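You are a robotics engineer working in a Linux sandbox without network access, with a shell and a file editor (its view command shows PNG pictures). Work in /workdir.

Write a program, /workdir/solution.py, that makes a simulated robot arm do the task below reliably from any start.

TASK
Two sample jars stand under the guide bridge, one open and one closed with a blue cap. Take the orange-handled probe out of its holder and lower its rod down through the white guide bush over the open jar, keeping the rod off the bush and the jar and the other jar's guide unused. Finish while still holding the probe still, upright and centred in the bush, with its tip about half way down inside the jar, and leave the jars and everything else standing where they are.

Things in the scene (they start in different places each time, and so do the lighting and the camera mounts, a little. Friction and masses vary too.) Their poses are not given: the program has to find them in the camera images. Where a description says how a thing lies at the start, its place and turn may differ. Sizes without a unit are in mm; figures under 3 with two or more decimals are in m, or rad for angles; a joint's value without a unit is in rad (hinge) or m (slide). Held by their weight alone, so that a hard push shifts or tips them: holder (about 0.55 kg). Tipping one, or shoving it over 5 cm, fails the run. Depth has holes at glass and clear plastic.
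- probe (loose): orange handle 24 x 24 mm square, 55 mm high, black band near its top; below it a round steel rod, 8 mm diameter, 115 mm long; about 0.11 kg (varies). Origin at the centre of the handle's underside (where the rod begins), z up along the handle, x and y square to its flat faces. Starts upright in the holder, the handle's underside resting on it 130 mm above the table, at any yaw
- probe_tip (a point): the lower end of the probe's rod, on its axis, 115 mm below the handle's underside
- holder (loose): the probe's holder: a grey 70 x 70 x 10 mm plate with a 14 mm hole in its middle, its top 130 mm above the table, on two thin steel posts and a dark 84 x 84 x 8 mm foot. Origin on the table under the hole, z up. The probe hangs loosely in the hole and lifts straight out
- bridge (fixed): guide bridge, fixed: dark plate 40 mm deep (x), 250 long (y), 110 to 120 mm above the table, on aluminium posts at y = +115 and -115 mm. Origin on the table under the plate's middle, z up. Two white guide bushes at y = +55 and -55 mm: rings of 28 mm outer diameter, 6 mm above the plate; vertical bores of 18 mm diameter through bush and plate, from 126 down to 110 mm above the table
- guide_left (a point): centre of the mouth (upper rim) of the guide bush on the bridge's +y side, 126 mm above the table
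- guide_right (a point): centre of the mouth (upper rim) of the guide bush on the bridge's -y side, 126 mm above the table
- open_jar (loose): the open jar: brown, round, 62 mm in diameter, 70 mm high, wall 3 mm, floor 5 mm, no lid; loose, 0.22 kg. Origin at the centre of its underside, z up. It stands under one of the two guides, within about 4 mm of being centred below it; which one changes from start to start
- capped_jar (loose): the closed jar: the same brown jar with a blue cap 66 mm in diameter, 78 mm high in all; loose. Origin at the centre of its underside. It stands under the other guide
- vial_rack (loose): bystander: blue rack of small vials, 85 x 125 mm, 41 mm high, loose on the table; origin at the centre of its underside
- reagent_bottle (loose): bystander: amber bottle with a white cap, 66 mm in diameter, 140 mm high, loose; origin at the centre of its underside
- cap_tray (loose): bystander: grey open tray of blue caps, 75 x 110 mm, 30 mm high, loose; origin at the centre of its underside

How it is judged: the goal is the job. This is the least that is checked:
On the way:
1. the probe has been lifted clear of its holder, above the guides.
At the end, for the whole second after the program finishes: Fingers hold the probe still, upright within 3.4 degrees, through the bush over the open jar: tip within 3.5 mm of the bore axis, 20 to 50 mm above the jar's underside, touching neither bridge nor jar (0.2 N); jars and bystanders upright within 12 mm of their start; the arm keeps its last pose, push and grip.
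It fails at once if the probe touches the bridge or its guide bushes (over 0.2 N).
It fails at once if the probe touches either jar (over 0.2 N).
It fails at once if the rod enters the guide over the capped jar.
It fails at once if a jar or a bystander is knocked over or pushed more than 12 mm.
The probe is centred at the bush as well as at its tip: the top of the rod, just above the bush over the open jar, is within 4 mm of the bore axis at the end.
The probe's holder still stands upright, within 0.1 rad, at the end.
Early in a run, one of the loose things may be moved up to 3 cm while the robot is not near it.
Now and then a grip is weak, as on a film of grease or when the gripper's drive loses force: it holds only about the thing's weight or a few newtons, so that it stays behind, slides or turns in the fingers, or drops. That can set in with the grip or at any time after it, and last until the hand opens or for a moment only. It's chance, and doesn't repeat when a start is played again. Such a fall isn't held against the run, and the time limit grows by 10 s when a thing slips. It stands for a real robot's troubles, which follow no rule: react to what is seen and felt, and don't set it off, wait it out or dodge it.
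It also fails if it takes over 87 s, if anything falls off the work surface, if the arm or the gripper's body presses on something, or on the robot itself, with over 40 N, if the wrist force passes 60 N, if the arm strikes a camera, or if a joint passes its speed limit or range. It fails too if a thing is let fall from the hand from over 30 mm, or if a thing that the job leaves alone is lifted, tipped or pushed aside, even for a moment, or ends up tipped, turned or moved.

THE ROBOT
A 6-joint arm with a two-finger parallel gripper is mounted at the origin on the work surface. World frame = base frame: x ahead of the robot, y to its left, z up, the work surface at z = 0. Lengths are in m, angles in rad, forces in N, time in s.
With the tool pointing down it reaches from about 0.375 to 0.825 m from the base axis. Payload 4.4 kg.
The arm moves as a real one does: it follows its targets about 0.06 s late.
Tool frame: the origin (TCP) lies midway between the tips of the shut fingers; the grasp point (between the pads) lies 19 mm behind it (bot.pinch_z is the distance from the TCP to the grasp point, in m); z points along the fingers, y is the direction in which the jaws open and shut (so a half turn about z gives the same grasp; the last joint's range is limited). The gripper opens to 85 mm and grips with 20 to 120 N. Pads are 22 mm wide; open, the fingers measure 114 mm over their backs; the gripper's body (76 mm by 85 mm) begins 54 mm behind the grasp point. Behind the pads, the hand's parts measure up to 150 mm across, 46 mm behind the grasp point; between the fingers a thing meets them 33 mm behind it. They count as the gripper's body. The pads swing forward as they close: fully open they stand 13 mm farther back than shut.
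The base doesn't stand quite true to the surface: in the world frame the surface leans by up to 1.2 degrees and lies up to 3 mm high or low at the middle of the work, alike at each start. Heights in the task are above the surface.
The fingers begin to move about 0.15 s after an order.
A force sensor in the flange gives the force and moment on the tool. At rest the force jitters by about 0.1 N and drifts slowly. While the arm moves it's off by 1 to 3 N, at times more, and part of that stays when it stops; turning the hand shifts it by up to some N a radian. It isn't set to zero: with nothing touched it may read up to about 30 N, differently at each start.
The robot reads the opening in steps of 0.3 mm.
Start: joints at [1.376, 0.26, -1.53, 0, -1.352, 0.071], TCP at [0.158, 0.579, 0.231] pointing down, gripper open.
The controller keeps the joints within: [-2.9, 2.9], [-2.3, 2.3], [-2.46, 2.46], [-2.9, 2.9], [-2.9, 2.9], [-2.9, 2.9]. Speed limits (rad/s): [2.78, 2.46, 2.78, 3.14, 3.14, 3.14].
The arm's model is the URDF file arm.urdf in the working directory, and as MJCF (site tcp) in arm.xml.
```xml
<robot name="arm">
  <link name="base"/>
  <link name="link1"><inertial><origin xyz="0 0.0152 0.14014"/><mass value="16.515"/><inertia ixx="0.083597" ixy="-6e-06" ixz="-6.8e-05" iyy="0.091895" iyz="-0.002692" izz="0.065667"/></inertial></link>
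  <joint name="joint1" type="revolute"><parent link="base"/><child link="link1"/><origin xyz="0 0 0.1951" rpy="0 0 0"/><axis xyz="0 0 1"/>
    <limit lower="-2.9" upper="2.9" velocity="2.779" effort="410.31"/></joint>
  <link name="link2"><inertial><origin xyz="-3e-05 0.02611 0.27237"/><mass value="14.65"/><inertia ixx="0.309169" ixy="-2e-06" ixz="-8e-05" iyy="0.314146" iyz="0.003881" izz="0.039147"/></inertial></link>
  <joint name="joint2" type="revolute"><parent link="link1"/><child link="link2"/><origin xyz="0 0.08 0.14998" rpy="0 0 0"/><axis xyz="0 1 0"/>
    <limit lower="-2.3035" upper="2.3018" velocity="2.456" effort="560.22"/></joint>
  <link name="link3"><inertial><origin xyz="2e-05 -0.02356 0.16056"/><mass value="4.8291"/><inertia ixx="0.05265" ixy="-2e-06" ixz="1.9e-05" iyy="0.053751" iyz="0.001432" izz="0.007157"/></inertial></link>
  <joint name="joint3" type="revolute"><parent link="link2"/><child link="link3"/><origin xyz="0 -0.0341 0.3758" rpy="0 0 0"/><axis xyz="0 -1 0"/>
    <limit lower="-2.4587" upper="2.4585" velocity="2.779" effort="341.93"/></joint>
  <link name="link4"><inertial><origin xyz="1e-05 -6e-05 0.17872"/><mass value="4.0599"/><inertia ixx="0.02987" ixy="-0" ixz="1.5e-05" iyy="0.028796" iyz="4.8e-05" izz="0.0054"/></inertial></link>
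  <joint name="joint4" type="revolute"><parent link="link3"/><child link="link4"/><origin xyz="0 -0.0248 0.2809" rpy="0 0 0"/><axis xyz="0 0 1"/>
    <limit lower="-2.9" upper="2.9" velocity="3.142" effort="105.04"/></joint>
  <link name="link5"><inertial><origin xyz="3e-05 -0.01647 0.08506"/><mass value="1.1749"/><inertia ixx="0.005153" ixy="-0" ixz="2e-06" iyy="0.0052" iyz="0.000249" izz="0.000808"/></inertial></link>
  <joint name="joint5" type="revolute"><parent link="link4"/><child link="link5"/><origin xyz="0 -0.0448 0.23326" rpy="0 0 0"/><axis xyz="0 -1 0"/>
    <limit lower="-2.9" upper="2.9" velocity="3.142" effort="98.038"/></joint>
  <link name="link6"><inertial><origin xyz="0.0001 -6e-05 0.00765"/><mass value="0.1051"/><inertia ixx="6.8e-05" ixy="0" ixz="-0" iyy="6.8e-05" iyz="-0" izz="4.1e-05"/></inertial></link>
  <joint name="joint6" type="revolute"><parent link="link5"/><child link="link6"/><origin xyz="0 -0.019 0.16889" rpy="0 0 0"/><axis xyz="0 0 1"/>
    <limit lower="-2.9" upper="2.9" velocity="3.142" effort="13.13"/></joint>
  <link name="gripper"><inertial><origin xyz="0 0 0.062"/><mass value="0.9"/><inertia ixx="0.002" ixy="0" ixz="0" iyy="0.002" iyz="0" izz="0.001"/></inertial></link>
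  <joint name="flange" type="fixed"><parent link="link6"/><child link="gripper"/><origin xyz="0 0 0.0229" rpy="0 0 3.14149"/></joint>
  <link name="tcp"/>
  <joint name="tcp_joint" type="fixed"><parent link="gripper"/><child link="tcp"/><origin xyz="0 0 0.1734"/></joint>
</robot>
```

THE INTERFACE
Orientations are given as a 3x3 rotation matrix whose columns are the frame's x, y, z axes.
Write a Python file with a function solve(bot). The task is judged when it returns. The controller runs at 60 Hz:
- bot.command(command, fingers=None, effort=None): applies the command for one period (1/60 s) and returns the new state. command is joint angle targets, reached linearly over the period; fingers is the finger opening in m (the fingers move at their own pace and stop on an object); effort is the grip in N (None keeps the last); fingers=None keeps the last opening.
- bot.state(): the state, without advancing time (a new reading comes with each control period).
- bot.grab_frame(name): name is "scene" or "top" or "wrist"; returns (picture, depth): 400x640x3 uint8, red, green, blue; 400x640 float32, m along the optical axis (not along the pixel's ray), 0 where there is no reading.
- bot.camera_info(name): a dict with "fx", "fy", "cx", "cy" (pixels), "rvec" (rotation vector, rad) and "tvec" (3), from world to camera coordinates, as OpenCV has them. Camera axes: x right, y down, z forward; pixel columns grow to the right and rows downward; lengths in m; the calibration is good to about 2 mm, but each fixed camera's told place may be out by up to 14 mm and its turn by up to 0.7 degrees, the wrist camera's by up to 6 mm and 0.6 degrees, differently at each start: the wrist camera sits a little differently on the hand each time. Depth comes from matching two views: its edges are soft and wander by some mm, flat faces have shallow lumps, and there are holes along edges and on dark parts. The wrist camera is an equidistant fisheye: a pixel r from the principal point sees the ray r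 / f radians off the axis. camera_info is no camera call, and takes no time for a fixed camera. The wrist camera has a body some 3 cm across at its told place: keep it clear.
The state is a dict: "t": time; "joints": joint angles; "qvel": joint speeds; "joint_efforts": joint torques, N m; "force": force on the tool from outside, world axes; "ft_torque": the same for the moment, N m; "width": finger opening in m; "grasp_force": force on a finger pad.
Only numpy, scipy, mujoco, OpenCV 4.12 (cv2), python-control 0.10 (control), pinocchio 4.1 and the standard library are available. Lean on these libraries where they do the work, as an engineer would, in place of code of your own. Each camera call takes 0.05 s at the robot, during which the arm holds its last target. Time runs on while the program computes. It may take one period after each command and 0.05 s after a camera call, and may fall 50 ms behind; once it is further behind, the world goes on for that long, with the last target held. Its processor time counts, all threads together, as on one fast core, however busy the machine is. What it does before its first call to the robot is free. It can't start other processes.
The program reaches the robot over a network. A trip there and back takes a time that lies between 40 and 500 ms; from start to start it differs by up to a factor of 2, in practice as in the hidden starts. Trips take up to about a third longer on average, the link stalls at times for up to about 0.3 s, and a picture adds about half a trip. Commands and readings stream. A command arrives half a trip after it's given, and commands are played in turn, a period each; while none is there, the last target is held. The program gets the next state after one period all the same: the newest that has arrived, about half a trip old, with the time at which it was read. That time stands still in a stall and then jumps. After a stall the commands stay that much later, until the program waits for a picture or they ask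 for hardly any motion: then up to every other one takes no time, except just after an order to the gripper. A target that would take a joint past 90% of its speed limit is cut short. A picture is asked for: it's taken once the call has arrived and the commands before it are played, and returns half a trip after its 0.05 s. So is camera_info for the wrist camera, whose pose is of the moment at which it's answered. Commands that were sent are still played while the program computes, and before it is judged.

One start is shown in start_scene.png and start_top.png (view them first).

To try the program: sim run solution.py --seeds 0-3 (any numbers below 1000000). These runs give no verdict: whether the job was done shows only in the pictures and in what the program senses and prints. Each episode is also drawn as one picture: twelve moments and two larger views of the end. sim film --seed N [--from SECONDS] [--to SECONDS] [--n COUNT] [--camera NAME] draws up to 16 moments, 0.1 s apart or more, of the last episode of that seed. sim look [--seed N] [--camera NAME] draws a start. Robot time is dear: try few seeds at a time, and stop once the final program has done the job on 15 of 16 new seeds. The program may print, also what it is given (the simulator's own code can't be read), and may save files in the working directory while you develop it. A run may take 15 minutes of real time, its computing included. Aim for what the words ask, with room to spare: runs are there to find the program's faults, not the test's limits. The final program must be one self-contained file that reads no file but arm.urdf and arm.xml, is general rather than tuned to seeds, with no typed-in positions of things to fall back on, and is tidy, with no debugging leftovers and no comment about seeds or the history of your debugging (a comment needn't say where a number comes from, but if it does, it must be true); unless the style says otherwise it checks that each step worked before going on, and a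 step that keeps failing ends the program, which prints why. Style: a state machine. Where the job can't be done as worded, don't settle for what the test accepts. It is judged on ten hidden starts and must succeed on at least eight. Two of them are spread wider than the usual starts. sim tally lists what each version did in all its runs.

View /workdir/start_scene.png

View /workdir/start_top.png

```bash
cd /workdir; ls -la; cat arm.xml; sim --help; sim run --help; nproc; python -c "import matplotlib; print('mpl')"
```

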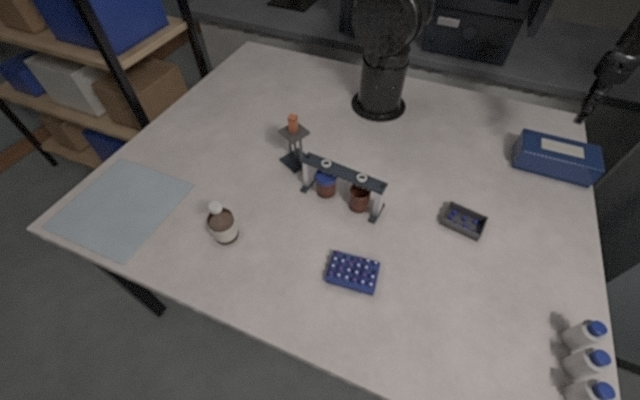

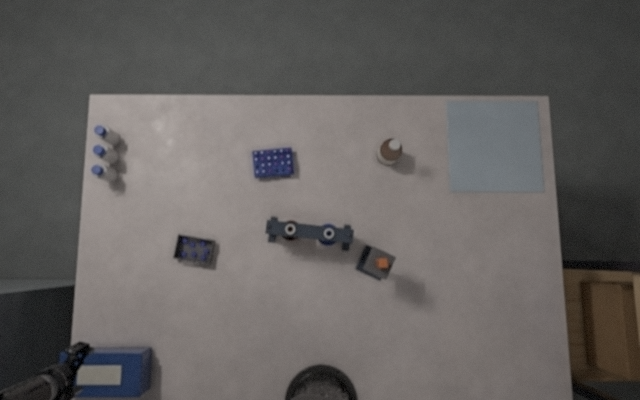

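```text
total 640
drwxr-xr-x  3 agent agent   4096 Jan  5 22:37 .
drwxr-xr-x 23 root  root    4096 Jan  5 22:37 ..
-rw-r--r--  1 agent agent   3039 Jan  1  1970 arm.urdf
-rw-r--r--  1 agent agent   2074 Jan  1  1970 arm.xml
drwxr-xr-x  2 agent agent   4096 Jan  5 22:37 pics
-rw-r--r--  1 agent agent 339076 Jan  1  1970 start_scene.png
-rw-r--r--  1 agent agent 294688 Jan  1  1970 start_top.png
<mujoco model="arm">
  <compiler angle="radian" eulerseq="XYZ"/>
  <worldbody>
    <body name="link1" pos="0 0 0.1951" euler="0 0 0">
      <joint name="joint1" axis="0 0 1" range="-2.9 2.9" armature="19.8"/>
      <inertial pos="0 0.0152 0.14014" mass="16.515" fullinertia="0.083597 0.091895 0.065667 -6e-06 -6.8e-05 -0.002692"/>
      <body name="link2" pos="0 0.08 0.14998" euler="0 0 0">
        <joint name="joint2" axis="0 1 0" range="-2.3035 2.3018" armature="60.9"/>
        <inertial pos="-3e-05 0.02611 0.27237" mass="14.65" fullinertia="0.309169 0.314146 0.039147 -2e-06 -8e-05 0.003881"/>
        <body name="link3" pos="0 -0.0341 0.3758" euler="0 0 0">
          <joint name="joint3" axis="0 -1 0" range="-2.4587 2.4585" armature="18.8"/>
          <inertial pos="2e-05 -0.02356 0.16056" mass="4.8291" fullinertia="0.05265 0.053751 0.007157 -2e-06 1.9e-05 0.001432"/>
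          <body name="link4" pos="0 -0.0248 0.2809" euler="0 0 0">
            <joint name="joint4" axis="0 0 1" range="-2.9 2.9" armature="0.999"/>
            <inertial pos="1e-05 -6e-05 0.17872" mass="4.0599" fullinertia="0.02987 0.028796 0.0054 -0 1.5e-05 4.8e-05"/>
            <body name="link5" pos="0 -0.0448 0.23326" euler="0 0 0">
              <joint name="joint5" axis="0 -1 0" range="-2.9 2.9" armature="0.68"/>
              <inertial pos="3e-05 -0.01647 0.08506" mass="1.1749" fullinertia="0.005153 0.0052 0.000808 -0 2e-06 0.000249"/>
              <body name="link6" pos="0 -0.019 0.16889" euler="0 0 0">
                <joint name="joint6" axis="0 0 1" range="-2.9 2.9" armature="0.0923"/>
                <inertial pos="0.0001 -6e-05 0.00765" mass="0.1051" fullinertia="6.8e-05 6.8e-05 4.1e-05 0 -0 -0"/>
                <body name="gripper" pos="0 0 0.0229" euler="0 0 3.14149">
                  <inertial pos="0 0 0.062" mass="0.9" diaginertia="0.002 0.002 0.001"/>
                  <site name="tcp" pos="0 0 0.1734"/>
                </body>
              </body>
            </body>
          </body>
        </body>
      </body>
    </body>
  </worldbody>
</mujoco>usage: sim [-h] {run,look,film,tally} ...

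positional arguments:
  {run,look,film,tally}

options:
  -h, --help            show this help message and exit
usage: sim run [-h] [--seeds SEEDS] [--film] program

positional arguments:
  program

options:
  -h, --help     show this help message and exit
  --seeds SEEDS
  --film
4
mpl
```

```bash
cd /workdir; mkdir -p dev; cat > dev/e1.py <<'E'
import numpy as np, pickle, time
def solve(bot):
    out={}
    print(bot.state(), bot.pinch_z)
    for n in ("scene","top","wrist"):
        out[n]=(bot.grab_frame(n), bot.camera_info(n)); print(n,out[n][1],bot.state()['t'])
    out['s']=bot.state()
    pickle.dump(out,open('/workdir/dev/e1_%d.pkl'%int(abs(out['top'][1]['tvec'][0])*1e6),'wb'))
E
time sim run dev/e1.py --seeds 0-1; ls dev pics; sim look --help; sim film --help
```

```text
seed 0: ran (2.29 s)
  peaks (forces smoothed over 0.04 s; joint_speed as a share of its limit): {'wrist_N': 0.02, 'joint_speed': 0.0}
  printed:
    {'t': 0.0, 'joints': array([ 1.37616565e+00,  2.60495875e-01, -1.53038771e+00,  8.74202697e-05,
           -1.35169790e+00,  7.12205396e-02]), 'qvel': array([ 0.0003982 , -0.00020038, -0.00098564, -0.00044589,  0.00027077,
            0.00014185]), 'joint_efforts': array([ 3.44738787e-01, -5.71552700e+01,  3.58808708e+01, -1.29467272e+00,
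           -3.70150275e-02,  2.85164971e-03]), 'force': array([  3.90824315,   6.81100015, -11.3637303 ]), 'ft_torque': array([ 0.17603672, -0.22896727, -0.0759344 ]), 'grasp_force': 0.0, 'width': 0.085255} 0.0187
    scene {'fx': 326.2459329831195, 'fy': 326.2459329831195, 'cx': 323.28374159788905, 'cy': 192.8688833737136, 'rvec': array([ 1.50835329,  2.23734165, -0.69128324]), 'tvec': array([ 0.18103772, -0.38833028,  1.28934869])} 0.2083
    top {'fx': 424.766564883662, 'fy': 424.766564883662, 'cx': 313.439749121376, 'cy': 198.03234972178436, 'rvec': array([ 2.12643398, -2.1555771 ,  0.15098585]), 'tvec': array([0.02564637, 0.60733096, 1.24960763])} 0.4833
    wrist {'fx': 309.70691628693146, 'fy': 309.70691628693146, 'cx': 317.248337646846, 'cy': 205.4002163377465, 'rvec': array([-2.81562666,  0.37461745,  0.0582307 ]), 'tvec': array([0.01275909, 0.53326454, 0.55940927])} 0.9167
seed 1: ran (2.36 s)
  peaks (forces smoothed over 0.04 s; joint_speed as a share of its limit): {'wrist_N': 0.02, 'joint_speed': 0.0}
  printed:
    {'t': 0.0, 'joints': array([ 1.37620267e+00,  2.60529804e-01, -1.53043934e+00,  5.05687712e-05,
           -1.35168744e+00,  7.13184652e-02]), 'qvel': array([-0.00017048,  0.0002005 , -0.00086435, -0.00013785,  0.00185324,
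            0.0008594 ]), 'joint_efforts': array([ 3.46284466e-01, -5.71646167e+01,  3.58843986e+01, -1.29361420e+00,
           -2.91385922e-02,  6.63814013e-03]), 'force': array([ 0.82070052, -6.99267421, -2.94376987]), 'ft_torque': array([-0.07064928,  0.02607178, -0.06961826]), 'grasp_force': 0.0, 'width': 0.085255} 0.0187
    scene {'fx': 326.2459329831195, 'fy': 326.2459329831195, 'cx': 323.28374159788905, 'cy': 192.8688833737136, 'rvec': array([ 1.56125916,  2.18104449, -0.68760889]), 'tvec': array([ 0.14561379, -0.41099343,  1.26010587])} 0.2167
    top {'fx': 424.766564883662, 'fy': 424.766564883662, 'cx': 313.439749121376, 'cy': 198.03234972178436, 'rvec': array([ 2.10922785, -2.15420756,  0.14928642]), 'tvec': array([0.05535219, 0.5928122 , 1.262559  ])} 0.525
    wrist {'fx': 309.70691628693146, 'fy': 309.70691628693146, 'cx': 317.248337646846, 'cy': 205.4002163377465, 'rvec': array([-2.8156267 ,  0.37461745,  0.0582307 ]), 'tvec': array([0.0127509 , 0.53326269, 0.55941319])} 0.975
2 run
dev:
e1.py
e1_25646.pkl
e1_55352.pkl

pics:
usage: sim look [-h] [--seed SEED] [--camera CAMERA]

options:
  -h, --help       show this help message and exit
  --seed SEED
  --camera CAMERA
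usage: sim film [-h] [--seed SEED] [--from START] [--to STOP] [--n N]
                [--camera CAMERA]

options:
  -h, --help       show this help message and exit
  --seed SEED
  --from START
  --to STOP
  --n N
  --camera CAMERA

real	0m4.586s
user	0m0.029s
sys	0m0.011s
```

```bash
cd /workdir; cat > dev/a1.py <<'E'
import numpy as np,pickle,cv2,mujoco
np.set_printoptions(precision=4,suppress=True)
m=mujoco.MjModel.from_xml_path('arm.xml');d=mujoco.MjData(m)
for f in ('25646','55352'):
    o=pickle.load(open(f'dev/e1_{f}.pkl','rb'))
    d.qpos[:]=o['s']['joints'];mujoco.mj_kinematics(m,d)
    p=d.site_xpos[0];R=d.site_xmat[0].reshape(3,3);print(p,R)
    for n in ('scene','top','wrist'):
        c=o[n][1];Rc=cv2.Rodrigues(c['rvec'])[0].T;pc=-Rc@c['tvec'];print(n,pc)
    print(R.T@(pc-p),R.T@Rc)
rows=[]
for n in ('scene','top','wrist'):
    im,dp=o[n][0];lo,hi=np.percentile(dp[dp>0],[1,70]);print(n,dp[dp>0].min())
    c=cv2.applyColorMap(np.clip((dp-lo)/(hi-lo)*255,0,255).astype('u1'),cv2.COLORMAP_TURBO);c[dp==0]=0
    rows.append(np.hstack([im[...,::-1],c]))
cv2.imwrite('dev/v.png',np.vstack(rows))
E
python dev/a1.py; ls pics
```

View /workdir/dev/v.png

```text
[0.1575 0.5786 0.2307] [[ 0.2627  0.9649 -0.0003]
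 [ 0.9649 -0.2627 -0.001 ]
 [-0.0011 -0.     -1.    ]]
scene [1.0572 0.2077 0.8277]
top [0.4164 0.0092 1.3257]
wrist [0.1648 0.6557 0.3746]
[ 0.0762 -0.0133 -0.144 ] [[ 0.0012 -0.9547 -0.2977]
 [ 1.      0.0013 -0.0003]
 [ 0.0007 -0.2977  0.9547]]
[0.1576 0.5786 0.2307] [[ 0.2627  0.9649 -0.0003]
 [ 0.9649 -0.2627 -0.0011]
 [-0.0012  0.     -1.    ]]
scene [1.0637 0.189  0.7816]
top [0.389  0.0226 1.3404]
wrist [0.1648 0.6557 0.3746]
[ 0.0762 -0.0133 -0.144 ] [[ 0.0012 -0.9547 -0.2976]
 [ 1.      0.0014 -0.0003]
 [ 0.0007 -0.2976  0.9547]]
scene 0.6056948
top 0.75941265
wrist 0.0500044
```

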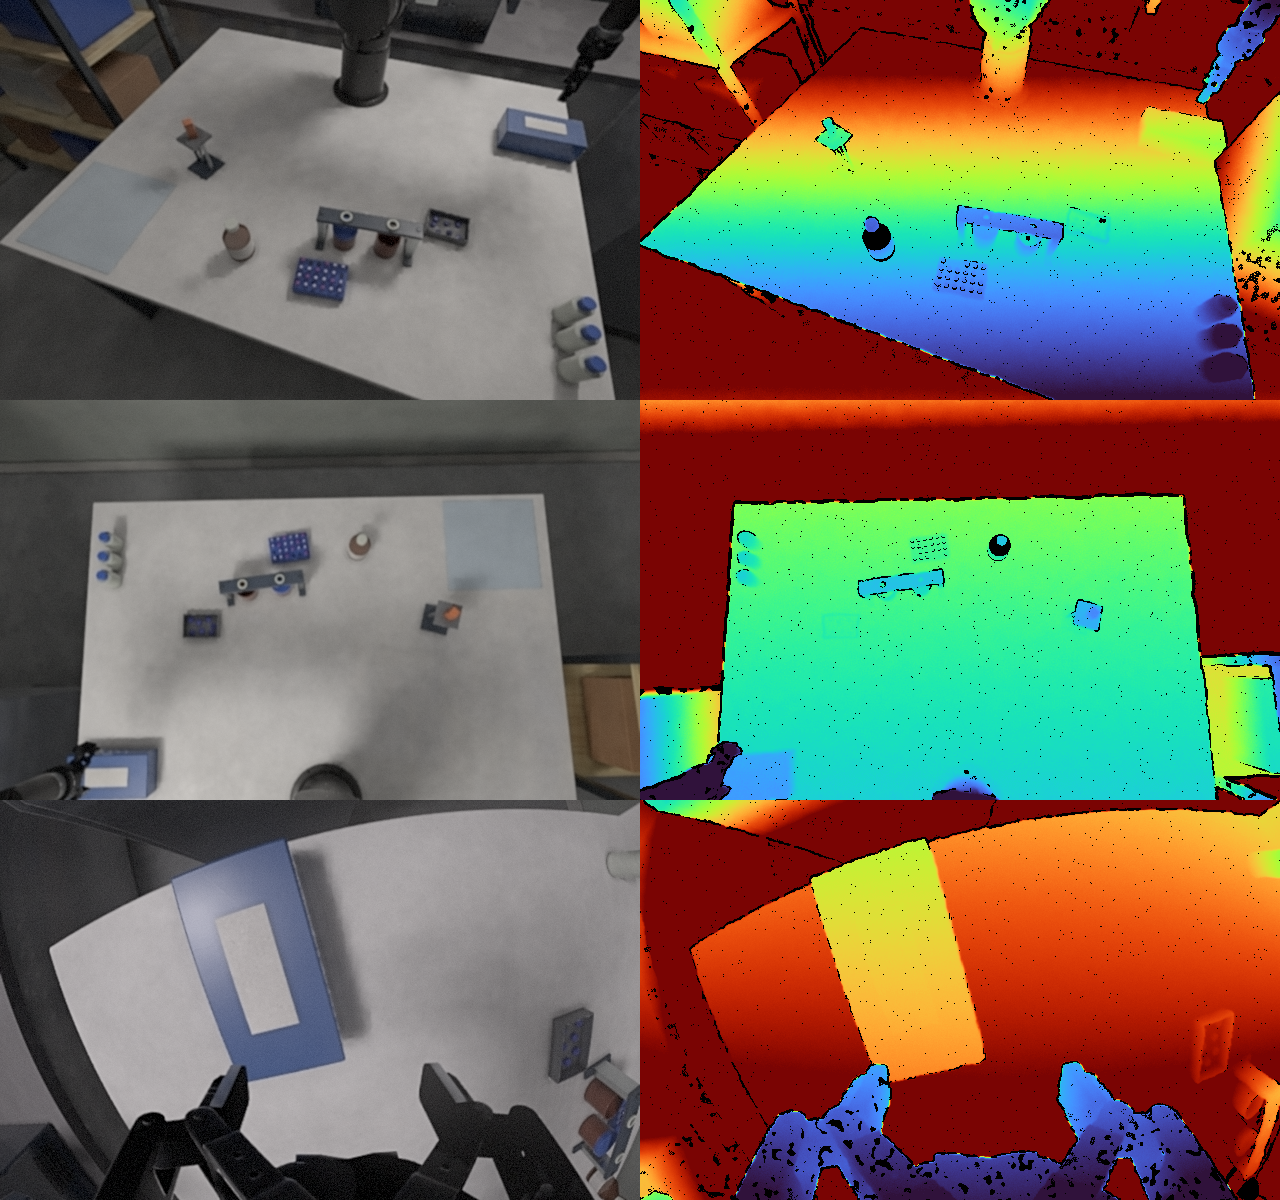

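```bash
cd /workdir; cat > dev/base.py <<'E'
import os
import cv2, mujoco, numpy as np
from scipy.spatial.transform import Rotation as Rot
from scipy import ndimage
np.set_printoptions(precision=4,suppress=True,linewidth=150)
M=mujoco.MjModel.from_xml_path('/workdir/arm.xml');D=mujoco.MjData(M)
def fk(q):
    D.qpos[:]=q;mujoco.mj_kinematics(M,D);return D.site_xpos[0].copy(),D.site_xmat[0].reshape(3,3).copy()
def ik(p,R,q):
    q=q.copy();J=np.zeros((6,6))
    for i in range(50):
        p0,R0=fk(q);e=np.r_[p-p0,cv2.Rodrigues(R@R0.T)[0].ravel()]
        if np.abs(e).max()<2e-5:break
        mujoco.mj_comPos(M,D);mujoco.mj_jacSite(M,D,J[:3],J[3:],0)
        dq=np.linalg.solve(J.T@J+1e-6*np.eye(6),J.T@e);q+=dq*min(1,.3/np.abs(dq).max())
    return q
def down(y): return np.array([[np.cos(y),np.sin(y),0],[np.sin(y),-np.cos(y),0],[0,0,-1.]])
def rays(c,fish):
    u,v=np.meshgrid(np.arange(640),np.arange(400));x=(u-c['cx'])/c['fx'];y=(v-c['cy'])/c['fy']
    if fish:
        r=np.hypot(x,y);s=np.tan(r)/r;x=x*s;y=y*s
    return np.dstack([x,y,np.ones_like(x)])
def pose(c):
    R=cv2.Rodrigues(c['rvec'])[0].T;return -R@c['tvec'],R
def coarse(im,dp,c):
    p,R=pose(c);P=(rays(c,0)*dp[...,None])@R.T+p
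    r=np.hypot(P[...,0],P[...,1]);ok=(dp>0)&(r>.25)&(r<.95)
    Q=P[ok&(abs(P[...,2])<.05)][::7];k=np.ones(len(Q),bool);A=np.c_[Q[:,:2],np.ones(len(Q))]
    for t in(.02,.01,.006,.006):
        w=np.linalg.lstsq(A[k],Q[k,2],rcond=None)[0];k=abs(A@w-Q[:,2])<t
    h=P[...,2]-P[...,:2]@w[:2]-w[2];f=im.astype(float)
    o=ok&(h>.13)&(h<.21)&(f[...,0]>1.5*f[...,1])&(f[...,0]>1.8*f[...,2])
    l,n=ndimage.label(ndimage.binary_closing(ok&(h>.1)&(h<.14)));i=np.argmax(np.bincount(l.ravel())[1:])+1
    B=P[(l==i)&ok&(h>.1)];cc=B.mean(0);ax=np.linalg.svd(B[:,:2]-cc[:2],full_matrices=False)[2][0]
    return w,np.median(P[o],0),cc,ax
E
cat > dev/e2.py <<'E'
exec(open('/workdir/dev/base.py').read())
import pickle
def solve(bot):
    out={}
    for n in ("scene","top","wrist"): out[n]=(bot.grab_frame(n), bot.camera_info(n))
    out['s']=bot.state();q=out['s']['joints'].copy()
    w,pr,b,ax=coarse(*out['top'][0],out['top'][1]);print(w,pr,b,ax);out['c']=(w,pr,b,ax)
    V=out['v']=[]
    def view(t,q6,tilt,dist):
        nonlocal q
        az=np.arctan2(t[1],t[0]);R=down(az-q6)@Rot.from_rotvec(tilt).as_matrix()
        p=t-R@np.array([.03,0,dist]);g=ik(p,R,np.array([az,.2,-1.5,0,-1.4,q6]))
        n=int(60*max(.8,abs(g-q).max()*1.2))
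        for i in range(1,n+1):
            s=i/n;bot.command(q+(g-q)*s**3*(10-15*s+6*s*s))
        q=g
        for i in range(12):bot.command(q)
        f=bot.grab_frame('wrist');s=bot.state();s2=bot.command(q);c=bot.camera_info('wrist');V.append((f,s2,c,q))
        print(s['t'],s2['t'],q,(s2['joints']-q)*1e3,s2['force'])
    b[2]=.126;pr[2]=.185
    for a in[(-1.57,[0,0,0],.1),(-.8,[0,.35,0],.08),(0,[0,0,0],.2),(0.7,[.3,0,0],.1),(1.57,[0,0,0],.1),(2.5,[0,.3,0],.1)]:view(b,*a)
    for a in[(1.5,[0,0,0],.04),(0,[0,0,0],.04)]:view(pr,*a)
    pickle.dump(out,open('/workdir/dev/e2_%d.pkl'%int(abs(out['top'][1]['tvec'][0])*1e6),'wb'))
E
sim run dev/e2.py --seeds 0-2; ls dev; cat > dev/a2.py <<'E'
exec(open('/workdir/dev/base.py').read())
import pickle
o=pickle.load(open('dev/e2_25646.pkl','rb'))
ims=[v[0][0][...,::-1] for v in o['v']]
cv2.imwrite('dev/v.png',np.vstack([np.hstack(ims[i:i+2]) for i in range(0,8,2)]))
E
python dev/a2.py
```

View /workdir/dev/v.png

```text
seed 0: ran (18.34 s)
  peaks (forces smoothed over 0.04 s; joint_speed as a share of its limit): {'wrist_N': 1.41, 'joint_speed': 0.5}
  printed:
    [0.0021 0.0115 0.008 ] [ 0.4606 -0.1086  0.191 ] [0.5457 0.1045 0.1275] [-0.4327 -0.9015]
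    3.3333 3.35 [ 0.212   0.1499 -1.6674  0.     -1.3242 -1.547 ] [-1.0001  0.3269  0.4976  0.1017 -0.4982  0.0928] [  0.3497   7.1099 -11.4206]
    4.8083 4.825 [-0.0168 -0.0877 -1.9865  0.3357 -1.0743 -1.1419] [ 0.77    6.7485 -1.3596 -0.4942 -0.0327 -0.4193] [ 5.8221  5.8918 -9.2245]
    6.9167 6.9333 [ 0.2705  0.0281 -1.6002 -0.     -1.5133  0.0814] [-1.5032 -0.982   2.0646  1.0614  1.1618  0.0455] [ 10.0769   1.6399 -11.2747]
    8.375 8.3917 [ 0.0876 -0.1124 -1.9421  0.2704 -1.1533  0.5081] [ 2.0971  0.8861 -0.6919 -1.227  -1.2553 -0.0103] [  9.272   -5.1397 -10.8303]
    10.45 10.475 [ 0.3199  0.1499 -1.6674 -0.     -1.3243  1.7009] [-1.5242  2.7418  1.576   1.3587  1.5412  0.115 ] [  4.7898  -9.2105 -11.825 ]
    12.3417 12.3583 [ 0.3932  0.5349 -1.2608 -0.1257 -1.6187  2.7154] [ 0.581  -0.8901 -1.5516  0.036   0.1206  0.0432] [-3.4572 -7.6069 -9.2998]
    14.275 14.2917 [-0.0775 -0.073  -1.8988  0.     -1.3158  1.6541] [ 0.3636  4.8586  4.1288 -1.2259 -1.3956  0.3391] [  1.2086  -9.5708 -11.289 ]
    16.7917 16.8083 [-0.135  -0.1529 -1.9719  0.     -1.3226  0.0966] [ 0.2083 -0.7061 -0.2246 -0.0693  1.1047 -0.0817] [ 10.4062  -1.9325 -12.3642]
seed 1: ran (18.44 s)
  peaks (forces smoothed over 0.04 s; joint_speed as a share of its limit): {'wrist_N': 2.69, 'joint_speed': 0.52}
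  printed:
    [ 0.0017  0.0194 -0.0007] [ 0.5229 -0.338   0.1753] [0.6329 0.1974 0.1211] [-0.1317  0.9913]
    3.4083 3.425 [ 0.3214  0.431  -1.3263 -0.     -1.3843 -1.5507] [-0.8935 -1.32   -0.5757  0.1098  0.4881  0.0704] [ 2.838  -3.2963 -2.8343]
    4.9083 4.9333 [ 0.1365  0.1851 -1.7044  0.3272 -1.0707 -1.0975] [ 1.4981  7.31   -0.0573 -0.5836 -1.2909 -0.3662] [-0.4459 -8.5677 -3.5783]
    6.9833 6.9917 [ 0.3698  0.3179 -1.274  -0.     -1.5497  0.0676] [-1.2181 -1.2633  2.3124  1.0466  1.1207  0.0458] [-3.4226 -6.9744 -2.7364]
    8.4583 8.475 [ 0.2204  0.1686 -1.6555  0.2666 -1.1536  0.5298] [ 2.8128  1.0208 -0.497  -1.3344 -1.4183  0.0232] [-7.9991 -5.6598 -4.6844]
    10.5167 10.525 [ 0.4119  0.431  -1.3263 -0.     -1.3843  1.6797] [-1.044   2.524   2.0646  1.0937  1.2216  0.0409] [-7.5627  0.2217 -2.8448]
    12.3917 12.4 [ 0.4791  0.8711 -0.7661 -0.1356 -1.7723  2.6676] [ 0.6173 -2.5964 -1.8621  0.0743  0.0871  0.0556] [-3.492   3.8192 -3.7995]
    14.3333 14.35 [-0.4569  0.3192 -1.4706 -0.     -1.3518  1.6171] [ 0.7801  4.1912  3.5534 -1.1268 -1.2434  0.3032] [-5.1151  2.8872 -2.8652]
    16.875 16.9 [-0.5018  0.2448 -1.5606  0.     -1.3362  0.0722] [ 0.2437  0.0737 -0.3079 -0.1169  0.0271 -0.064 ] [-7.7816 -3.8153 -3.0086]
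seed 2: ran (17.71 s)
  peaks (forces smoothed over 0.04 s; joint_speed as a share of its limit): {'wrist_N': 1.9, 'joint_speed': 0.5}
  printed:
    [0.0099 0.0118 0.005 ] [ 0.4729 -0.2378  0.1899] [0.6328 0.0735 0.1292] [-0.0186 -0.9998]
    3.2083 3.225 [ 0.1357  0.3619 -1.4153  0.     -1.3644 -1.55  ] [-1.363  -0.4472 -0.5046  0.115   0.517   0.0237] [ -0.0579  -2.192  -10.3882]
    4.625 4.6417 [-0.0584  0.1209 -1.7759  0.33   -1.0663 -1.1086] [ 2.1373  7.2821  0.3804 -0.6253 -1.4394 -0.4327] [-0.5177 -3.3288 -9.4923]
    6.65 6.6667 [ 0.1861  0.2465 -1.36    0.     -1.5351  0.0705] [-1.2438  1.6743  0.9026  1.1604  1.0909  0.0334] [ -2.7316  -3.9744 -10.3979]
    8.0583 8.075 [ 0.0298  0.1024 -1.7284  0.268  -1.1482  0.5237] [ 2.6799  0.6403 -0.4621 -1.3801 -1.4121  0.0978] [-3.7365 -3.0021 -9.6139]
    10.05 10.0667 [ 0.2298  0.3619 -1.4153 -0.     -1.3644  1.6842] [-1.1694  2.9793  1.9742  1.1729  1.2686  0.0441] [ -4.2313  -1.745  -10.1648]
    11.85 11.8667 [ 0.2984  0.7778 -0.9093 -0.1328 -1.7237  2.6803] [ 0.6599 -2.0959 -1.5255  0.0871  0.1221  0.0736] [-2.1839  0.2462 -9.7779]
    13.7167 13.7333 [-0.3283  0.0765 -1.7491 -0.     -1.316   1.6378] [-1.1782  7.498   1.3766 -1.2382 -1.3016  0.4158] [ -3.316   -0.3031 -10.3408]
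    16.1833 16.2 [-0.3803  0.0005 -1.8273  0.     -1.3138  0.0857] [ 0.3627  0.1474  0.3153 -0.0975 -0.0081 -0.0591] [-3.317  -2.8236 -9.2862]
seed 0 drawn, picture: /workdir/pics/film_5_0.png
seed 1 drawn, picture: /workdir/pics/film_5_1.png
seed 2 drawn, picture: /workdir/pics/film_5_2.png
3 run
a1.py
base.py
e1.py
e1_25646.pkl
e1_55352.pkl
e2.py
e2_11345.pkl
e2_25646.pkl
e2_55352.pkl
v.png
```

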